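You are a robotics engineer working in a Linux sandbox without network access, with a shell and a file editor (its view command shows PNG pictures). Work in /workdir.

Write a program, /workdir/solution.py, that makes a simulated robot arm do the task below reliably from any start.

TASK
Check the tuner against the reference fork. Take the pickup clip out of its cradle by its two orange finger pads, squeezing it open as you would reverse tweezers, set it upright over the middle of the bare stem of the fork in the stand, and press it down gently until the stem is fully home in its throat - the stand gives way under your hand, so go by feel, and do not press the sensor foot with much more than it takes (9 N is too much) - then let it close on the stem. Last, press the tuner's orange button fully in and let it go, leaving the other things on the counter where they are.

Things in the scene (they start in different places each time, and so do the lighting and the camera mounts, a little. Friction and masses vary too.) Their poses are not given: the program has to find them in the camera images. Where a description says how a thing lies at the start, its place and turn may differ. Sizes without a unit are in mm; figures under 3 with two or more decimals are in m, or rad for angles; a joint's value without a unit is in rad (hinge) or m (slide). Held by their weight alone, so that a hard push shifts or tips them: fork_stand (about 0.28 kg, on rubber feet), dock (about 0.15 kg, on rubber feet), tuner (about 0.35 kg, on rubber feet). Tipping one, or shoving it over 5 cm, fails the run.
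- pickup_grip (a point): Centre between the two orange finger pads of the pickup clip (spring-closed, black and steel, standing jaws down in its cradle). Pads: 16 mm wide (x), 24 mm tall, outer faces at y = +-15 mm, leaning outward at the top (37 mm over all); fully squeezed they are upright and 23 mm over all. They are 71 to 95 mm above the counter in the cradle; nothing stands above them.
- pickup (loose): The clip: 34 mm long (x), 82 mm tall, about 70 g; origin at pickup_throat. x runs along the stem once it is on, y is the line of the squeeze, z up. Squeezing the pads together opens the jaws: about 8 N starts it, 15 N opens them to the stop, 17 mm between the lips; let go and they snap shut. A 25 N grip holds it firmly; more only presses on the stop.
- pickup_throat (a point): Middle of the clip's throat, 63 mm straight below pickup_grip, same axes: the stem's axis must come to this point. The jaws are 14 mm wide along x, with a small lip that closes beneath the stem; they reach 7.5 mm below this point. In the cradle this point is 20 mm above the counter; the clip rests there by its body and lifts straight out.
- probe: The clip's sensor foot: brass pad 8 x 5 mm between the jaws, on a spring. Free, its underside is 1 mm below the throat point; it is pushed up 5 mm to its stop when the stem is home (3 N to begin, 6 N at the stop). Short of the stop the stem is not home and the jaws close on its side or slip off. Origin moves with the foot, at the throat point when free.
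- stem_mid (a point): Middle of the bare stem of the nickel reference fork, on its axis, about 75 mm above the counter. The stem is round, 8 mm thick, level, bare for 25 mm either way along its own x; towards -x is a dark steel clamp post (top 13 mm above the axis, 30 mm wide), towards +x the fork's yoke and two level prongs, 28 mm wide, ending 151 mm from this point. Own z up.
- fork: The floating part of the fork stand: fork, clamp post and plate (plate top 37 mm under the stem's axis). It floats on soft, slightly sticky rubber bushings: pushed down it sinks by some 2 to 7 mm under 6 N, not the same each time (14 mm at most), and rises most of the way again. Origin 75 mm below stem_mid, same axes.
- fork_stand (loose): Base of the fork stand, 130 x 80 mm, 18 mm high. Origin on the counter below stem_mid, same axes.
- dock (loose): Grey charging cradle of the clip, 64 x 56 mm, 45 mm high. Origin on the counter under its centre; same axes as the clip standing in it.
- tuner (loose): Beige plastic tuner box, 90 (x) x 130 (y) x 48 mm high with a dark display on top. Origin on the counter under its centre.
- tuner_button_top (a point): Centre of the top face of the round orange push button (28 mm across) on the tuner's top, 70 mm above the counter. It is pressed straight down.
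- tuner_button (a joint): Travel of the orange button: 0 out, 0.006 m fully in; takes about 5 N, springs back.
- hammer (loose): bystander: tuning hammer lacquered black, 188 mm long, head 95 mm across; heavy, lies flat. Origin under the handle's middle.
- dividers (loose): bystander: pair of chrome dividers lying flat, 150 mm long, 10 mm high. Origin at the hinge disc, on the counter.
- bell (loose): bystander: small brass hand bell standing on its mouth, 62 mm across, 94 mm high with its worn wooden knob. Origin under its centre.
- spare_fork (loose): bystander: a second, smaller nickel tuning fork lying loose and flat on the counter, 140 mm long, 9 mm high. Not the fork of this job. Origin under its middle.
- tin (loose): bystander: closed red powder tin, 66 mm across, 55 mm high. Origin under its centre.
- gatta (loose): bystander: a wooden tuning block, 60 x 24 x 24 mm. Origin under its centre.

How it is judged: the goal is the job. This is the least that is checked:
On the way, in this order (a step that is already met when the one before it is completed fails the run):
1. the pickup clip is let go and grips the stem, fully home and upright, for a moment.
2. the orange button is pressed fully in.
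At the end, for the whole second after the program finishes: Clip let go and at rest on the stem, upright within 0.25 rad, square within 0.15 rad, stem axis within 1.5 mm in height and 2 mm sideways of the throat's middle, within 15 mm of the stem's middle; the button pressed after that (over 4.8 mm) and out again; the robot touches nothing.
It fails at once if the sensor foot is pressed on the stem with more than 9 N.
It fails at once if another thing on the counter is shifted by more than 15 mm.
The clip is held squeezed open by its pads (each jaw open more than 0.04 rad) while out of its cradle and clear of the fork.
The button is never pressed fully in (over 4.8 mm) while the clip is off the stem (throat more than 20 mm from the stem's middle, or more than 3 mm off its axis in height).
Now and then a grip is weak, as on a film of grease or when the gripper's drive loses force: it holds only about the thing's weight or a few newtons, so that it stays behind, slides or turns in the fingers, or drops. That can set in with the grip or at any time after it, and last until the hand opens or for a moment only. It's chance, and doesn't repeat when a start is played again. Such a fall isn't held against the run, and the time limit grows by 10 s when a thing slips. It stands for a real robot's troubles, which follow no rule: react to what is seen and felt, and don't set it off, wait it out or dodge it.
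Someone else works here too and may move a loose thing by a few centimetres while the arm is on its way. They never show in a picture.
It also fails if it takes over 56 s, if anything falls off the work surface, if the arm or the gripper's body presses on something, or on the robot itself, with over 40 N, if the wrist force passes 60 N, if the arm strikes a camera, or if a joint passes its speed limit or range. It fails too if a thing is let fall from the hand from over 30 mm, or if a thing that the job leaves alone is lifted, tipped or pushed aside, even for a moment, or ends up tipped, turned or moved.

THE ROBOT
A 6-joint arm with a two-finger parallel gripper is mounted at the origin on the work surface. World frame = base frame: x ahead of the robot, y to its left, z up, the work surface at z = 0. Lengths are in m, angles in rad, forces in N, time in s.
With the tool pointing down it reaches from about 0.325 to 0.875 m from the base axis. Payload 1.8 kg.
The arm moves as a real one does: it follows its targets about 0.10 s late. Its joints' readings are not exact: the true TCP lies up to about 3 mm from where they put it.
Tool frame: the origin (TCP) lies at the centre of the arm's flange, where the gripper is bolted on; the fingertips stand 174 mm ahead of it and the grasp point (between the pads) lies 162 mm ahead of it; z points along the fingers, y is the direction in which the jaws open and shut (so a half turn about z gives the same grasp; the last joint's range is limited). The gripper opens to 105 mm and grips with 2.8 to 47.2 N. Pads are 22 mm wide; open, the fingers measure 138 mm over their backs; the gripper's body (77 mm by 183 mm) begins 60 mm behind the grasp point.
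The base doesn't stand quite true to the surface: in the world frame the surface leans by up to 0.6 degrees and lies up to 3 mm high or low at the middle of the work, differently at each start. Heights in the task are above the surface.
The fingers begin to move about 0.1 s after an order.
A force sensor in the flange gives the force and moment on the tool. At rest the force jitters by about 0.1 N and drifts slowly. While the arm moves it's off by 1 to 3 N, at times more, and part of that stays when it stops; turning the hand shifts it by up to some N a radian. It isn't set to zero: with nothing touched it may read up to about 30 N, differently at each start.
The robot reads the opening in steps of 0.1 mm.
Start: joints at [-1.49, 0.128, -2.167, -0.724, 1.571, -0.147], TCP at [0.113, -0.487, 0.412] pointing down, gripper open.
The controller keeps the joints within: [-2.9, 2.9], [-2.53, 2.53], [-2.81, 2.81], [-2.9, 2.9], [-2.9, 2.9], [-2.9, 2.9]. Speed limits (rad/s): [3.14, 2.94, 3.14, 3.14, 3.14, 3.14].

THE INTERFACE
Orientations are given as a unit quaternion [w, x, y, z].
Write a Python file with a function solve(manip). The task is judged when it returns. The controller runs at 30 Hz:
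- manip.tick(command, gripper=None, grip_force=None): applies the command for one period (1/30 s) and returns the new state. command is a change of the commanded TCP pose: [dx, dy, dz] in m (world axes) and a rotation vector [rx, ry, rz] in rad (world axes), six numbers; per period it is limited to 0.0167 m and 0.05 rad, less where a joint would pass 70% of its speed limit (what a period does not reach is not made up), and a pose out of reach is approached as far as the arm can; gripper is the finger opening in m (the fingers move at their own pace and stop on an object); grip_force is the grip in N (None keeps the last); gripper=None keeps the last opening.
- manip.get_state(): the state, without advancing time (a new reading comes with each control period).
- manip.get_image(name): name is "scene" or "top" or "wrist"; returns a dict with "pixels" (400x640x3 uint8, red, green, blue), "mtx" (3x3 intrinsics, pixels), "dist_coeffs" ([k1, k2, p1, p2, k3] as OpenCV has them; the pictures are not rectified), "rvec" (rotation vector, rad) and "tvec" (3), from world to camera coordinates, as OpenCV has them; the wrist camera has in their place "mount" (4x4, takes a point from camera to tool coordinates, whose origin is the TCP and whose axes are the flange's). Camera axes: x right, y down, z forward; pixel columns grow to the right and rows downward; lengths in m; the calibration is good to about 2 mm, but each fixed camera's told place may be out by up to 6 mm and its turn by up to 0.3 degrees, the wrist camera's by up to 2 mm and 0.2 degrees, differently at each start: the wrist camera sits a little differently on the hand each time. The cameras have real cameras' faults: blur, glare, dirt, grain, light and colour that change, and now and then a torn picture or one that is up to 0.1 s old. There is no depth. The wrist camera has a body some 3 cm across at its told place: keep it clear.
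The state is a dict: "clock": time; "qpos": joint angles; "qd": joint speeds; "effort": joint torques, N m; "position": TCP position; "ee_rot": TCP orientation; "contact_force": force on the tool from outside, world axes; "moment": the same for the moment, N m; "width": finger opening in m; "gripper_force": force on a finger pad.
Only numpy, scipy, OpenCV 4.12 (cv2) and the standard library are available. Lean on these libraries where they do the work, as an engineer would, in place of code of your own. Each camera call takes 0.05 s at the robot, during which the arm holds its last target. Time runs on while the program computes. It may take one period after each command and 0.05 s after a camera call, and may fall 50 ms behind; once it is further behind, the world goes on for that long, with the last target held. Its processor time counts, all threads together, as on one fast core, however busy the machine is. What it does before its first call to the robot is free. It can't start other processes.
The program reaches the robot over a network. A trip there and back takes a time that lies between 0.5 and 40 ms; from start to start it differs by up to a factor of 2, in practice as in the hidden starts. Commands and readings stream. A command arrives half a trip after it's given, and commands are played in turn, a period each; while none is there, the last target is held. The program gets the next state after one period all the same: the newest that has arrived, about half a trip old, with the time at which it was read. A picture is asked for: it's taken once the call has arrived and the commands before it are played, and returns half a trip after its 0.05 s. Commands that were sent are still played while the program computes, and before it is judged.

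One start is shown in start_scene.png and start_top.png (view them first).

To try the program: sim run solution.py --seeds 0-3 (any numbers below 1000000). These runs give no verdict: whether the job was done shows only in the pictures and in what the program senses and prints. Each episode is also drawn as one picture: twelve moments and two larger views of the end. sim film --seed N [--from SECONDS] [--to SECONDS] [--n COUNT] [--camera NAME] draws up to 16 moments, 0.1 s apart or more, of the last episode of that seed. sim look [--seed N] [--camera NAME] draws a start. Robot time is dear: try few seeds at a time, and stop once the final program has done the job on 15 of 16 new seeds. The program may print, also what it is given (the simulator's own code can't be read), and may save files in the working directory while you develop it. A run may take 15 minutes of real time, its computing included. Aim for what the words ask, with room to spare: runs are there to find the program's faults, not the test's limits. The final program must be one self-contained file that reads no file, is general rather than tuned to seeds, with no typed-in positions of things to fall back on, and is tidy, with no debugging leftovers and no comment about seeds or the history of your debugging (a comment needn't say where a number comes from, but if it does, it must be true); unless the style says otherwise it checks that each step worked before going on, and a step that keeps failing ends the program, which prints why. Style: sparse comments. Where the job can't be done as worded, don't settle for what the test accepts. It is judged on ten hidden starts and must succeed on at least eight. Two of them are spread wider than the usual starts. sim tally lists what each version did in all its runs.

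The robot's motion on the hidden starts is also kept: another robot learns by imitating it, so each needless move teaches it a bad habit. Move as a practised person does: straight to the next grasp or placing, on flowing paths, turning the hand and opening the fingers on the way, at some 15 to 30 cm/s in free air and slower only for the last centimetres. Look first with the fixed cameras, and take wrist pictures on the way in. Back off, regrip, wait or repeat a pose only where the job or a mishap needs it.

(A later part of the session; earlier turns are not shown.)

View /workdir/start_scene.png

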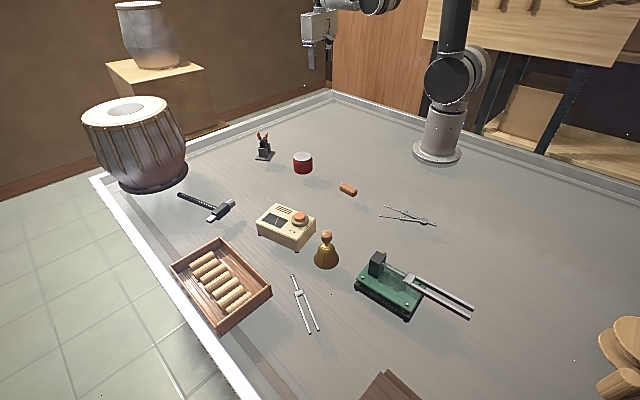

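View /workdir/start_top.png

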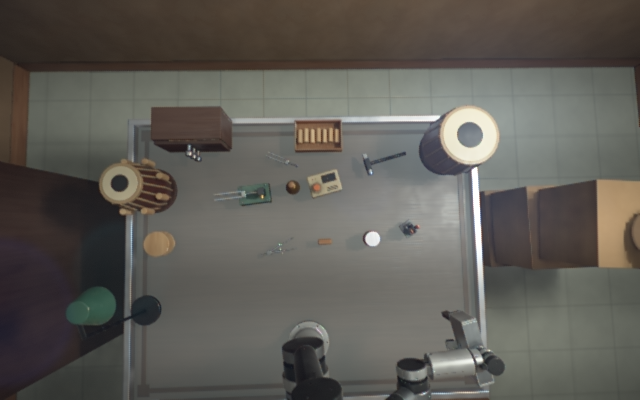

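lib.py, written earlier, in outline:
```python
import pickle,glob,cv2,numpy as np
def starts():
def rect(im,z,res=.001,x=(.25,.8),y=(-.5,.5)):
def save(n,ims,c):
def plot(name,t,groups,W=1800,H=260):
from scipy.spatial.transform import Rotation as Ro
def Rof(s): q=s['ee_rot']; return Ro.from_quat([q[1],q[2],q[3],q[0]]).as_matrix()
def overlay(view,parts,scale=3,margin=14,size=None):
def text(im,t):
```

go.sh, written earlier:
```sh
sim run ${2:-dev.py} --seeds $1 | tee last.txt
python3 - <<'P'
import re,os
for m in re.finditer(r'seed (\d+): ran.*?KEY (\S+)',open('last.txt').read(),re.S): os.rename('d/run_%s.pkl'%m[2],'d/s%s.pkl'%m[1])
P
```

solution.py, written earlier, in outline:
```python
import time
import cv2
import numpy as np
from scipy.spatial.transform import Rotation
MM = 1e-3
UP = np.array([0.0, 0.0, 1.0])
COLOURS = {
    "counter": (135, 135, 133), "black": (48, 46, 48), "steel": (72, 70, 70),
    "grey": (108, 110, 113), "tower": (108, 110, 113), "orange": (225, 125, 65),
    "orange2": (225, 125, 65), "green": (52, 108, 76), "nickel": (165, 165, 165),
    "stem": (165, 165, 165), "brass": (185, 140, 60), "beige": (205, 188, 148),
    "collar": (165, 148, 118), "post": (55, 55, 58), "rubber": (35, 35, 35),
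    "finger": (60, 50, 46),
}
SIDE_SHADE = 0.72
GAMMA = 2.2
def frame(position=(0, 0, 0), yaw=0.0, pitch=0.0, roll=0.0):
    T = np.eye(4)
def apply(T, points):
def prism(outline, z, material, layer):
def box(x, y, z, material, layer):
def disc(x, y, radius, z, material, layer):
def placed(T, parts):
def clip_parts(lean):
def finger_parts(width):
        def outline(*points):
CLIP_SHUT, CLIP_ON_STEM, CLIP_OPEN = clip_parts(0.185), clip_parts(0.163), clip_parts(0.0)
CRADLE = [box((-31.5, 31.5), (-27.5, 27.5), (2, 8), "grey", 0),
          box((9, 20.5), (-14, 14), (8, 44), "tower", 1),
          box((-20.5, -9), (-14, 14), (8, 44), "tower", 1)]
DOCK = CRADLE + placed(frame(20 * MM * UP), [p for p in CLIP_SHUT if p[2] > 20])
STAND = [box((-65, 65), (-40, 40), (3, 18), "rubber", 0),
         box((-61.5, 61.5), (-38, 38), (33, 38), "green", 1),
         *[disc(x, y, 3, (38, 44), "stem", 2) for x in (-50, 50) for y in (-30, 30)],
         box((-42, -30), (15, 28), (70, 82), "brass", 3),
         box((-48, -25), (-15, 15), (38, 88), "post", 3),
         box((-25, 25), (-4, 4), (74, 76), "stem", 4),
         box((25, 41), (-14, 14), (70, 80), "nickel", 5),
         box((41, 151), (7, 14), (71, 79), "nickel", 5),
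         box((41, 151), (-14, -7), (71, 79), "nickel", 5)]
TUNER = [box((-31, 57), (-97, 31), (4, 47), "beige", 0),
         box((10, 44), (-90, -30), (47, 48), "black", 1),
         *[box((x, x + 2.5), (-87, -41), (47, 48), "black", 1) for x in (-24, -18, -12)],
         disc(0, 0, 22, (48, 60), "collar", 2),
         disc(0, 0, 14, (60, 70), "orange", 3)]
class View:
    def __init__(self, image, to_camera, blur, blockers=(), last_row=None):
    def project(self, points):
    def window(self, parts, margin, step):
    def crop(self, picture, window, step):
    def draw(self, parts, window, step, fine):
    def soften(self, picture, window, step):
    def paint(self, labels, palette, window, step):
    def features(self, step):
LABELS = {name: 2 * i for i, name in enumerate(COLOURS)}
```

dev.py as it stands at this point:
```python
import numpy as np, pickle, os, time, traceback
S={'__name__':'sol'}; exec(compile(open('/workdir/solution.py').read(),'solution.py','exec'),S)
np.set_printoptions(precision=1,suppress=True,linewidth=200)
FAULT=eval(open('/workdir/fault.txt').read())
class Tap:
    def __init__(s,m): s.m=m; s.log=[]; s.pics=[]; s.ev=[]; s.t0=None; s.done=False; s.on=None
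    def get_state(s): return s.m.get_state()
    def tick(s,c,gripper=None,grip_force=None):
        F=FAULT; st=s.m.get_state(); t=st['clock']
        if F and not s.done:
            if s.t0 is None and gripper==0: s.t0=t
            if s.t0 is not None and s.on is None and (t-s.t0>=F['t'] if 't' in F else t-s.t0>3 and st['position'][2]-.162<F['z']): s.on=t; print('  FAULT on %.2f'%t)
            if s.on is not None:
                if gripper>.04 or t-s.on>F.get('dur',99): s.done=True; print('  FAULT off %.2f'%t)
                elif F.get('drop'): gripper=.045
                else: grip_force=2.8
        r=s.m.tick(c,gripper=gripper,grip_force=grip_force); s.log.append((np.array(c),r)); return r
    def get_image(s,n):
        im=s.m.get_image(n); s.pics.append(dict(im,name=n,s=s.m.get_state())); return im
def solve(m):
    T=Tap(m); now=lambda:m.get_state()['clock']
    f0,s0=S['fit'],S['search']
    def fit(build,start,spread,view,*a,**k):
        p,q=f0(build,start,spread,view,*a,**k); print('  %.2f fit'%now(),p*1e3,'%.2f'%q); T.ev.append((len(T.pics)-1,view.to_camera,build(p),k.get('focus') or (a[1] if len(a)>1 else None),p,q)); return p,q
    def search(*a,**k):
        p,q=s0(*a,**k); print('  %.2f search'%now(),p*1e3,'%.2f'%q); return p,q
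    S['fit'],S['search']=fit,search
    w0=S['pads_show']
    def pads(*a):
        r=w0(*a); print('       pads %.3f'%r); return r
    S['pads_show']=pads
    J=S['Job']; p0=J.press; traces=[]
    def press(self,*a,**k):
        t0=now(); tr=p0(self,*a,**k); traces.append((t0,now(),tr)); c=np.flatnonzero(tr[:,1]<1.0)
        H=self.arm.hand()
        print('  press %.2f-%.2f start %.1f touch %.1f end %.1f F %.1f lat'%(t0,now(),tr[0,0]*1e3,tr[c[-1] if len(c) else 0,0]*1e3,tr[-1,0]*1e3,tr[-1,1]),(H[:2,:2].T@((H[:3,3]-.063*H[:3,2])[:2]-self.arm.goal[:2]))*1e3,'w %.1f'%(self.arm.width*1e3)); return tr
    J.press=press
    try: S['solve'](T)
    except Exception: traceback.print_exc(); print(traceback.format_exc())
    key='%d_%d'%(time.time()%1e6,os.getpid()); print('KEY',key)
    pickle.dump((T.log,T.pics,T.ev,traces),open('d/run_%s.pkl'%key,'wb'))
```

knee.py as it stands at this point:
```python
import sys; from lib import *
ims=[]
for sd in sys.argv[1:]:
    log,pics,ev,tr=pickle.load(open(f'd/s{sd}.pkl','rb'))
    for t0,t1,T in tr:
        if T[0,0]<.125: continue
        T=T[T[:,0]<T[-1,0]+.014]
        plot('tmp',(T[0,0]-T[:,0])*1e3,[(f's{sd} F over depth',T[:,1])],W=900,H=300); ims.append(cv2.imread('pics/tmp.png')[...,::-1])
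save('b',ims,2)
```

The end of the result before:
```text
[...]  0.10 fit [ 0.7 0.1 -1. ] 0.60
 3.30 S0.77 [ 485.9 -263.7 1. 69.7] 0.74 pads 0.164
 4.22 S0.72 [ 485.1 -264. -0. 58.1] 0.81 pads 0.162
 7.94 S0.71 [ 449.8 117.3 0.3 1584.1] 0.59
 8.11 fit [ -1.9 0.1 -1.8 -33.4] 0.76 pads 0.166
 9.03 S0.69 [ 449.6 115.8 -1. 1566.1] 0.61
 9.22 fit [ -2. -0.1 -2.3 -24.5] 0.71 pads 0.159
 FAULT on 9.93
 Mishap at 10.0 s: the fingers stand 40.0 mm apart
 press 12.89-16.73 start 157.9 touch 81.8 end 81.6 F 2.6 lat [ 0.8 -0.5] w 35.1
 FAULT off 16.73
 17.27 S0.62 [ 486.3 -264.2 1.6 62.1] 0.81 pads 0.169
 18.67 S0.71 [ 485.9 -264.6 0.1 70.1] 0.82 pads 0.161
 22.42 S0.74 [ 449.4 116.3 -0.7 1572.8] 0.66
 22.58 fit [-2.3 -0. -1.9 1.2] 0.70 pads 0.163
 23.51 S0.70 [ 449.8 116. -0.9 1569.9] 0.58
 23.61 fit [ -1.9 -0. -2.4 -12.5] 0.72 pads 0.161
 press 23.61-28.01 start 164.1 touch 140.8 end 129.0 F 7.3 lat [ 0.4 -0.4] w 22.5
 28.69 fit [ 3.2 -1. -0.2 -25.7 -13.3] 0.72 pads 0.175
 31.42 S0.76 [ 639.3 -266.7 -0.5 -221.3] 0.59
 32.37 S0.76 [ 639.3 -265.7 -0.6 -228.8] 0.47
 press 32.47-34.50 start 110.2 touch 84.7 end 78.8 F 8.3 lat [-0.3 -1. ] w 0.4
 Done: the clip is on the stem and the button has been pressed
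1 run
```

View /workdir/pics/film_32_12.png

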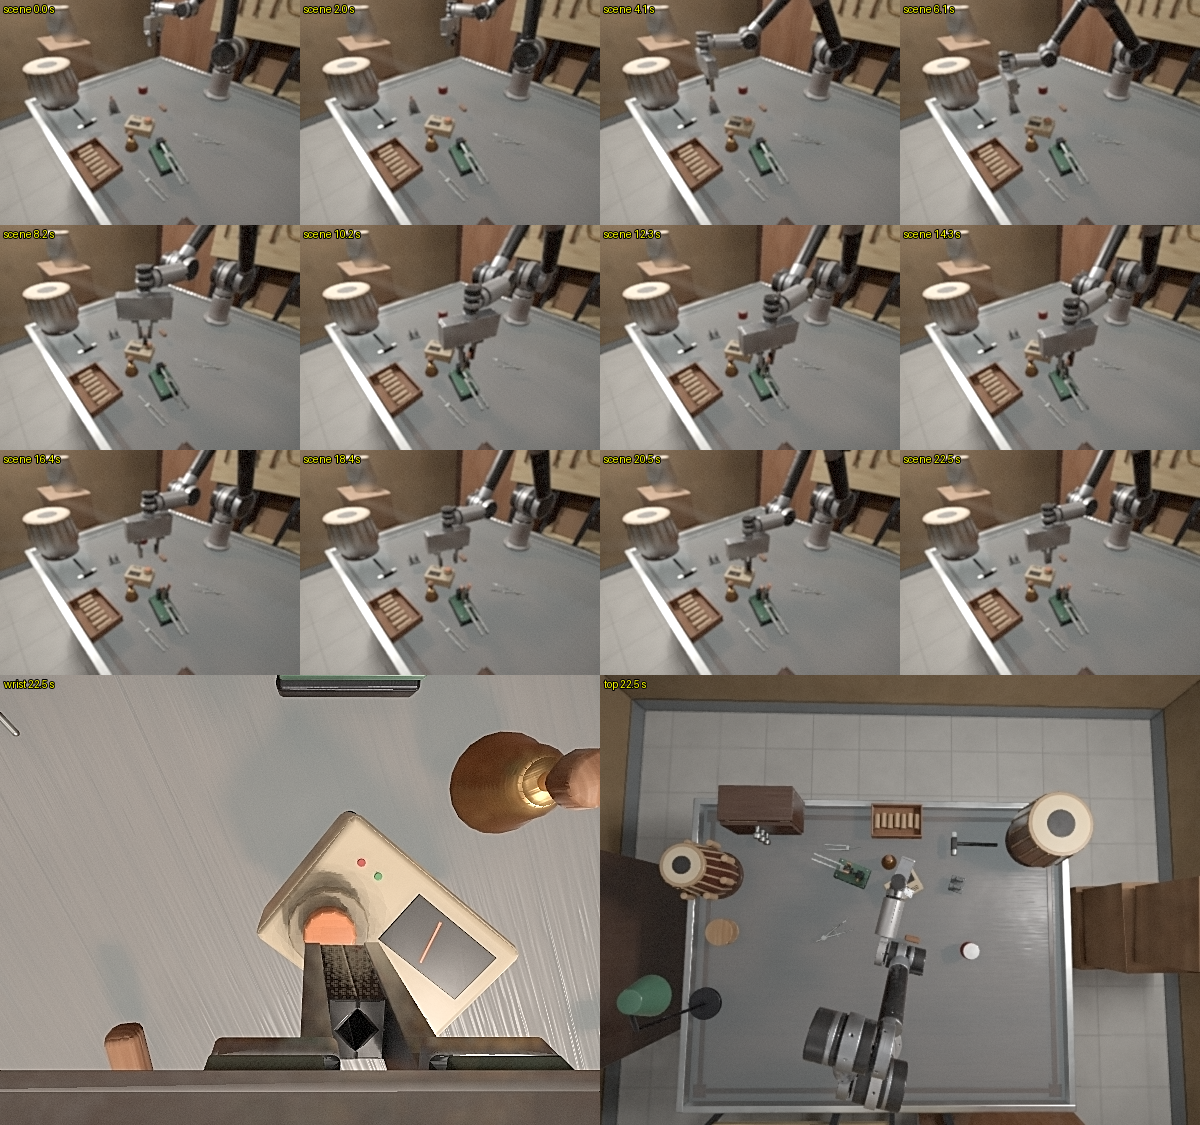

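```bash
cd /workdir; cp dev.py dev_drop.py; python3 - <<'E'
s=open('dev_drop.py').read()
s=s.replace("    J.press=press\n","""    J.press=press
    def rec(self):
        a=self.arm; a.halt(); a.finish(); T.done=True; a.opening=.08; a.wait(.6)
        for n in ('top','scene','wrist'): a.picture(n)
        raise S['Failed']('dropped')
    J.recover=rec
""").replace("FAULT=eval(open('/workdir/fault.txt').read())","FAULT=dict(drop=1,t=1.1+(os.getpid()*.618%1)*1.7)")
open('dev_drop.py','w').write(s)
E
bash go.sh 21-26 dev_drop.py | grep -E "seed|FAULT|wrist_N"; python3 -c "
from lib import *
ims=[]
for sd in range(21,27):
    log,pics,ev,tr=pickle.load(open(f'd/s{sd}.pkl','rb'))
    ims+=[cv2.resize(pics[-3]['pixels'][140:273,213:426],(640,400),interpolation=cv2.INTER_CUBIC),cv2.resize(pics[-2]['pixels'][110:310,170:490],(640,400),interpolation=cv2.INTER_CUBIC),pics[-1]['pixels']]
save('a',ims,3)"
```

View /workdir/pics/a.png

```text
seed 21: ran (10.13 s, 0.05 s of it while the program computed)
 : {'wrist_N': 11.47, 'joint_speed': 0.28}
 FAULT on 7.44
seed 22: ran (9.44 s, 0.11 s of it while the program computed)
 : {'wrist_N': 12.61, 'joint_speed': 0.22}
 FAULT on 6.75
seed 23: ran (9.1 s, 0.07 s of it while the program computed)
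 : {'wrist_N': 12.39, 'joint_speed': 0.18}
 FAULT on 6.41
seed 24: ran (9.62 s, 0.12 s of it while the program computed)
 : {'wrist_N': 11.04, 'joint_speed': 0.26}
 FAULT on 6.95
seed 25: ran (9.56 s)
 : {'wrist_N': 10.52, 'joint_speed': 0.21}
 FAULT on 6.90
seed 26: ran (10.59 s)
 : {'wrist_N': 11.29, 'joint_speed': 0.32}
 FAULT on 7.90
```

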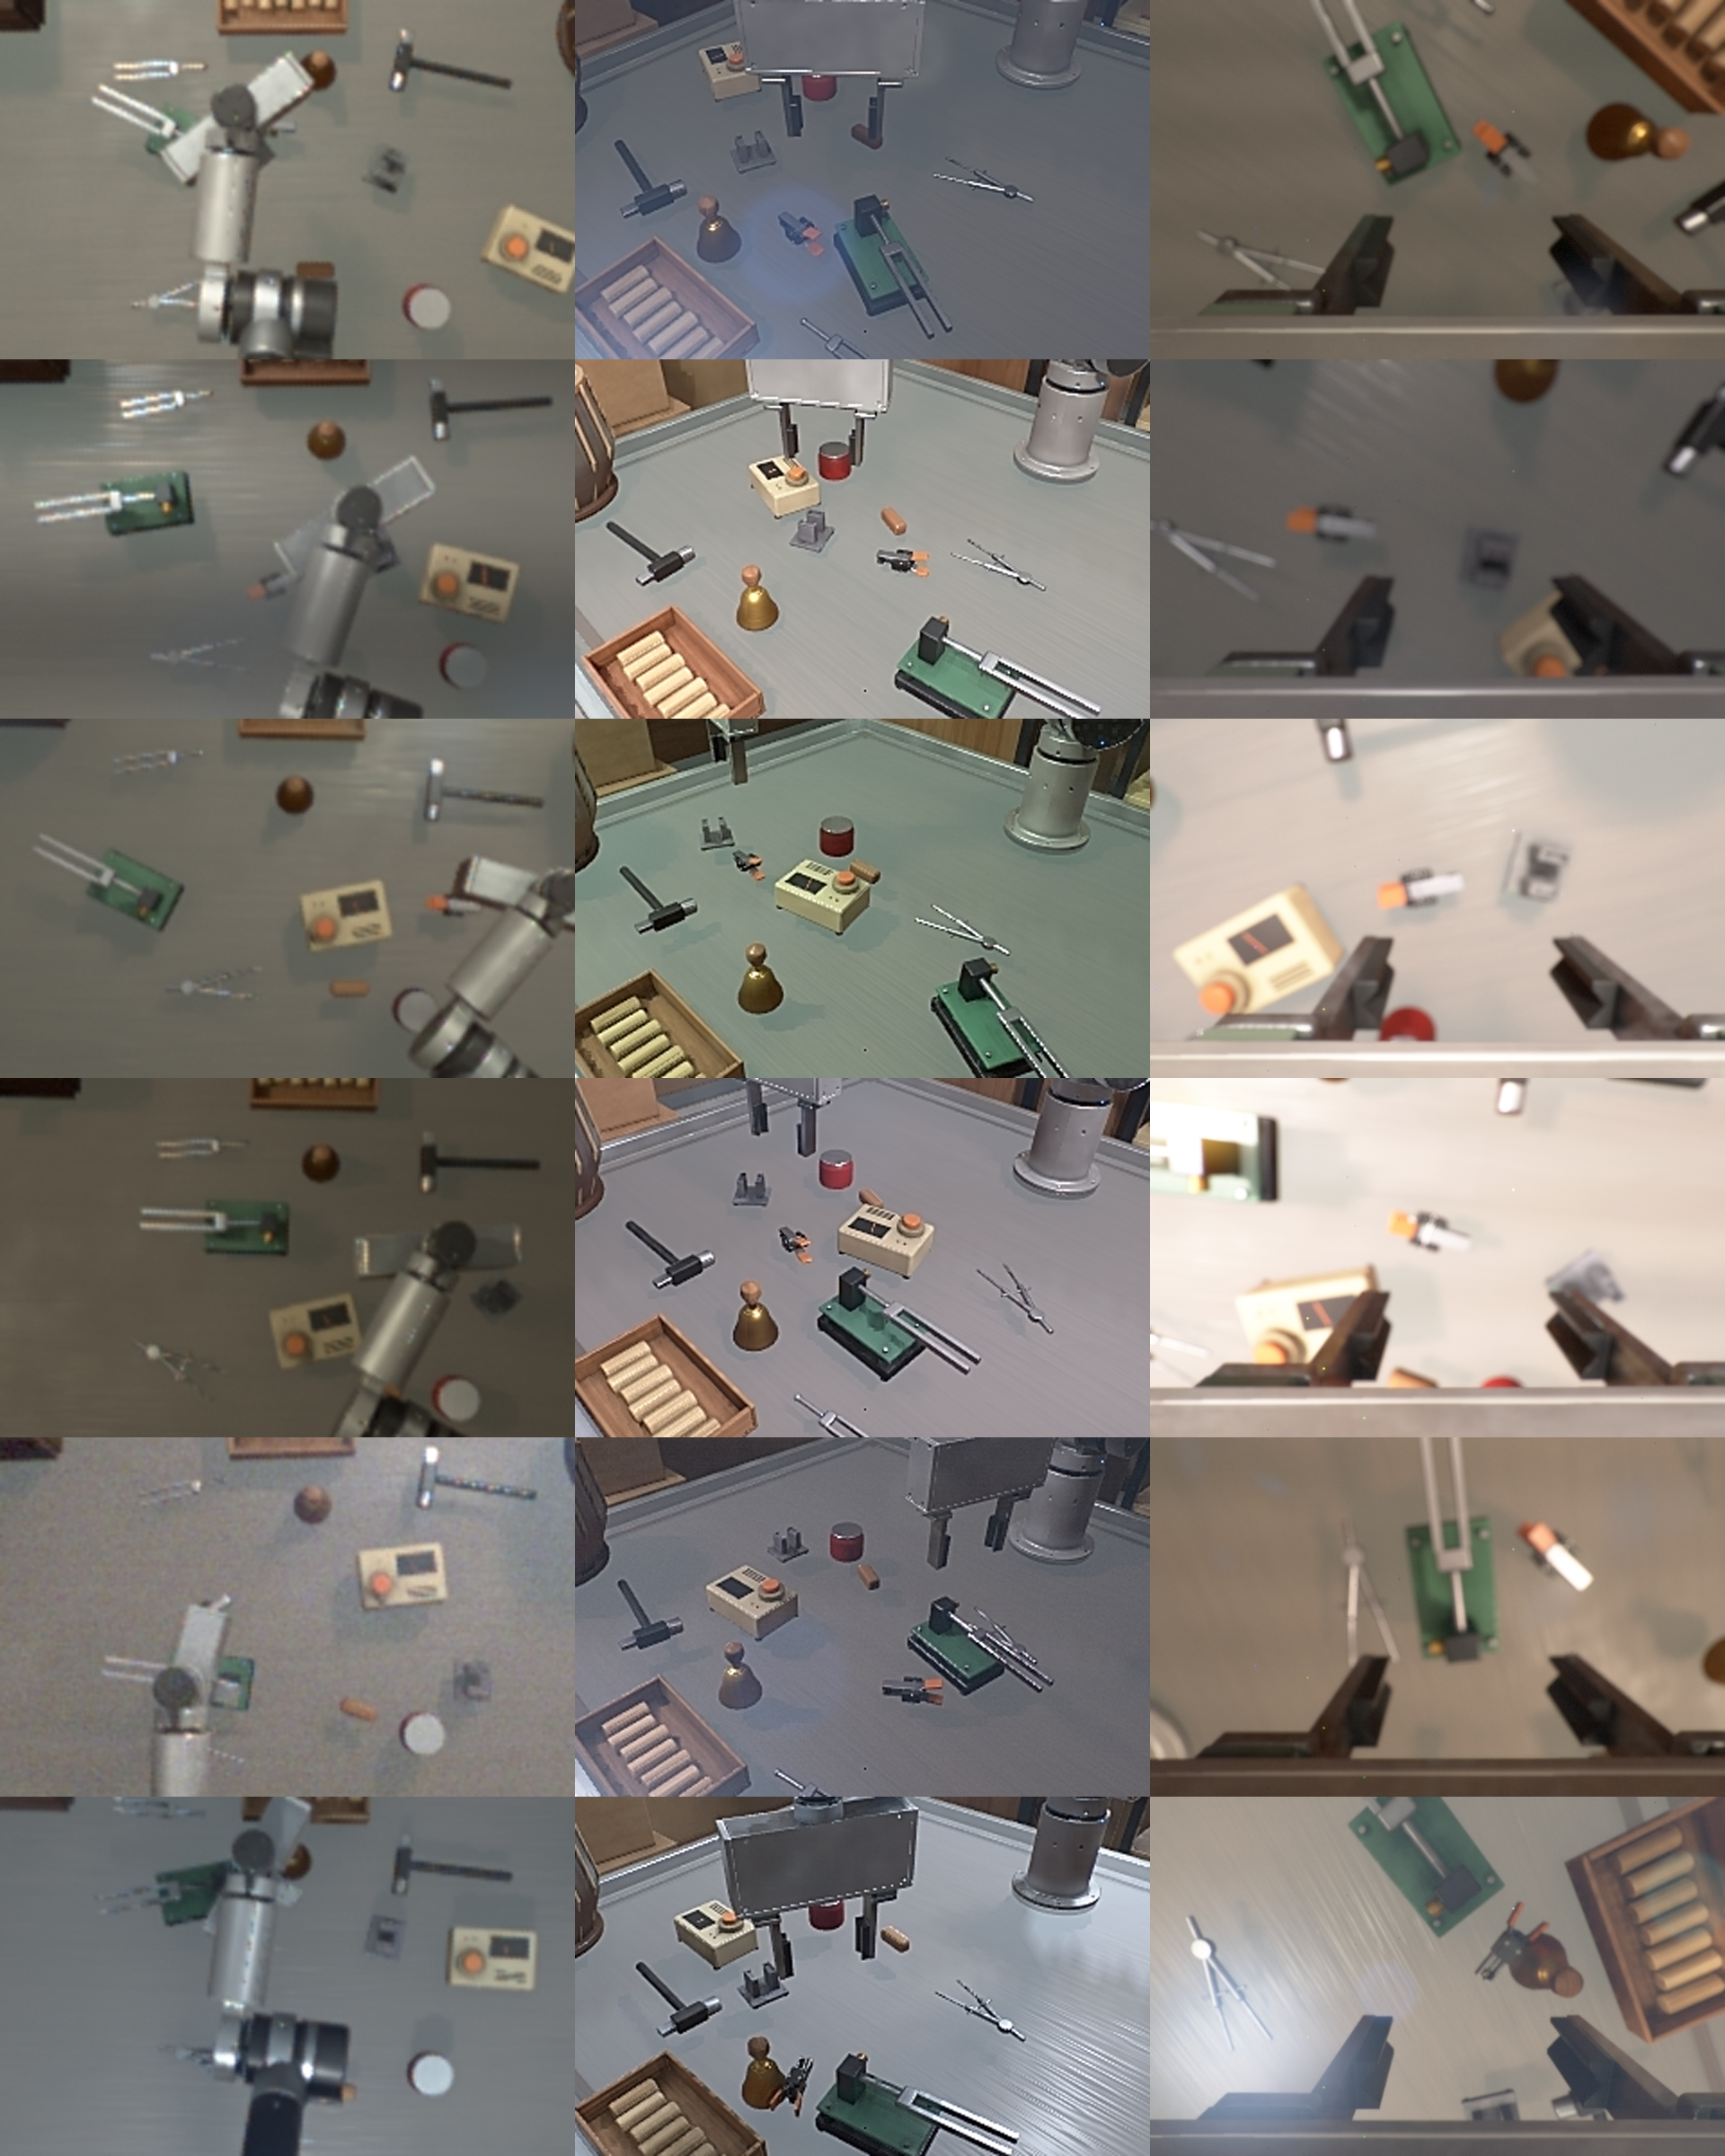

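```bash
cd /workdir; cat > torn.py <<'E'
from lib import *
R=[]
for f in glob.glob('d/s[0-9]*.pkl'):
    log,pics,ev,tr=pickle.load(open(f,'rb'))
    for p in pics:
        g=cv2.blur(p['pixels'].astype('f').mean(2),(7,1)); d=np.abs(np.diff(g,axis=0)); d=np.abs(d-0).mean(1)
        r=d[2:-2]/(np.maximum(np.maximum(d[:-4],d[4:]),np.maximum(d[1:-3],d[3:-1]))+.1); k=r.argmax()
        R.append((r[k],k+2,f,p['name'],p['s']['clock'],p['pixels']))
R.sort(key=lambda r:-r[0]); print(len(R))
for r in R[:14]: print(r[:5])
ims=[]
for r in R[:6]:
    im=r[5].copy(); im[r[1]-1:r[1]+2,:20]=(255,0,0); ims.append(im)
save('a',ims,3)
E
python3 torn.py
cat > t5.py <<'E'
from lib import *; import solution as S; from solution import *
cv2.setNumThreads(1)
sm=S.score_map; rec=[]
def spy(shape,views,pose,radius,yaws,pace):
    r=sm(shape,views,pose,radius,yaws,pace)
    if len(views)>1: rec.append((r[1].max(),r[0].reshape(-1,3)[r[1].argmax()]))
    return r
S.score_map=spy
for f in sorted(glob.glob('d/s[0-9]*.pkl')):
    log,pics,ev,tr=pickle.load(open(f,'rb')); V=[fixed_view(next(p for p in pics if p['name']==n),b) for n,b in (('top',.9),('scene',.7))]
    print(f,end=' ')
    for sh,tr,tu in ((DOCK,6,np.pi/2),(STAND,3,np.pi),(TUNER,3,np.pi)):
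        rec.clear(); p,s=search(sh,V,np.array([.53,0,0,0]),.55,tu,tr,lambda:0,on_work_area)
        print('| %.2f rank %d other %.2f'%(s,np.argmax([r[0] for r in rec]),max([r[0] for r in rec if np.linalg.norm(r[1]-p[:3])>.03]+[0])),end=' ')
    print()
E
OMP_NUM_THREADS=1 python3 t5.py
```

View /workdir/pics/a.png

```text
287
(np.float32(3.4116023), np.int64(221), 'd/s11.pkl', 'wrist', 8.3)
(np.float32(3.3940086), np.int64(124), 'd/s12.pkl', 'wrist', 16.3167)
(np.float32(3.044654), np.int64(113), 'd/s0.pkl', 'wrist', 9.175)
(np.float32(2.8225467), np.int64(45), 'd/s23.pkl', 'scene', 7.7)
(np.float32(2.7924318), np.int64(171), 'd/s10.pkl', 'wrist', 16.5417)
(np.float32(2.6801846), np.int64(395), 'd/s11.pkl', 'top', 0.275)
(np.float32(2.410889), np.int64(281), 'd/s8.pkl', 'wrist', 9.1)
(np.float32(2.3067281), np.int64(105), 'd/s4.pkl', 'top', 0.25)
(np.float32(2.1923375), np.int64(101), 'd/s0.pkl', 'top', 0.275)
(np.float32(2.1849995), np.int64(288), 'd/s20.pkl', 'wrist', 31.35)
(np.float32(2.1809056), np.int64(117), 'd/s19.pkl', 'top', 0.25)
(np.float32(2.172222), np.int64(101), 'd/s0.pkl', 'top', 27.6667)
(np.float32(2.1711504), np.int64(101), 'd/s0.pkl', 'top', 24.1167)
(np.float32(2.1710157), np.int64(113), 'd/s5.pkl', 'top', 0.275)
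d/s0.pkl | 0.62 rank 0 other 0.36 | 0.47 rank 0 other 0.15 | 0.60 rank 0 other 0.26 
d/s1.pkl | 0.65 rank 0 other 0.31 | 0.62 rank 0 other 0.00 | 0.60 rank 0 other 0.15 
d/s10.pkl | 0.74 rank 0 other 0.31 | 0.48 rank 0 other 0.22 | 0.65 rank 0 other 0.25 
d/s11.pkl | 0.55 rank 0 other 0.32 | 0.56 rank 0 other 0.12 | 0.68 rank 0 other 0.32 
d/s12.pkl | 0.71 rank 0 other 0.31 | 0.47 rank 0 other 0.20 | 0.68 rank 0 other 0.20 
d/s13.pkl | 0.68 rank 0 other 0.39 | 0.58 rank 0 other 0.00 | 0.59 rank 0 other 0.27 
d/s14.pkl | 0.68 rank 0 other 0.38 | 0.49 rank 0 other 0.11 | 0.70 rank 0 other 0.31 
d/s15.pkl | 0.72 rank 0 other 0.41 | 0.71 rank 0 other 0.22 | 0.57 rank 0 other 0.24 
d/s16.pkl | 0.62 rank 0 other 0.30 | 0.51 rank 0 other 0.22 | 0.51 rank 0 other 0.18 
d/s17.pkl | 0.68 rank 0 other 0.30 | 0.50 rank 0 other 0.24 | 0.57 rank 0 other 0.24 
d/s18.pkl | 0.58 rank 2 other 0.36 | 0.62 rank 0 other 0.00 | 0.66 rank 0 other 0.31 
d/s19.pkl | 0.54 rank 2 other 0.37 | 0.63 rank 0 other 0.22 | 0.62 rank 0 other 0.25 
d/s2.pkl | 0.72 rank 0 other 0.38 | 0.50 rank 0 other 0.12 | 0.65 rank 0 other 0.33 
d/s20.pkl | 0.66 rank 3 other 0.33 | 0.65 rank 0 other 0.21 | 0.72 rank 0 other 0.29 
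d/s21.pkl | 0.70 rank 0 other 0.39 | 0.51 rank 0 other 0.20 | 0.64 rank 0 other 0.29 
d/s22.pkl | 0.64 rank 0 other 0.36 | 0.52 rank 0 other 0.14 | 0.68 rank 0 other 0.32 
d/s23.pkl | 0.72 rank 1 other 0.41 | 0.58 rank 0 other 0.27 | 0.68 rank 0 other 0.35 
d/s24.pkl | 0.79 rank 0 other 0.38 | 0.68 rank 0 other 0.00 | 0.71 rank 0 other 0.35 
d/s25.pkl | 0.70 rank 1 other 0.38 | 0.61 rank 0 other 0.20 | 0.69 rank 0 other 0.36 
d/s26.pkl | 0.62 rank 0 other 0.31 | 0.50 rank 0 other 0.23 | 0.51 rank 0 other 0.24 
d/s3.pkl | 0.74 rank 0 other 0.41 | 0.63 rank 0 other 0.22 | 0.72 rank 0 other 0.34 
d/s4.pkl | 0.71 rank 2 other 0.32 | 0.56 rank 0 other 0.08 | 0.73 rank 0 other 0.30 
d/s5.pkl | 0.71 rank 0 other 0.35 | 0.69 rank 0 other 0.00 | 0.58 rank 0 other 0.27 
d/s6.pkl | 0.61 rank 0 other 0.32 | 0.48 rank 0 other 0.00 | 0.65 rank 0 other 0.30 
d/s7.pkl | 0.74 rank 0 other 0.38 | 0.63 rank 0 other 0.14 | 0.74 rank 0 other 0.31 
d/s8.pkl | 0.59 rank 0 other 0.31 | 0.71 rank 0 other 0.00 | 0.50 rank 0 other 0.26 
d/s9.pkl | 0.61 rank 0 other 0.35 | 0.61 rank 0 other 0.00 | 0.58 rank 0 other 0.28
```

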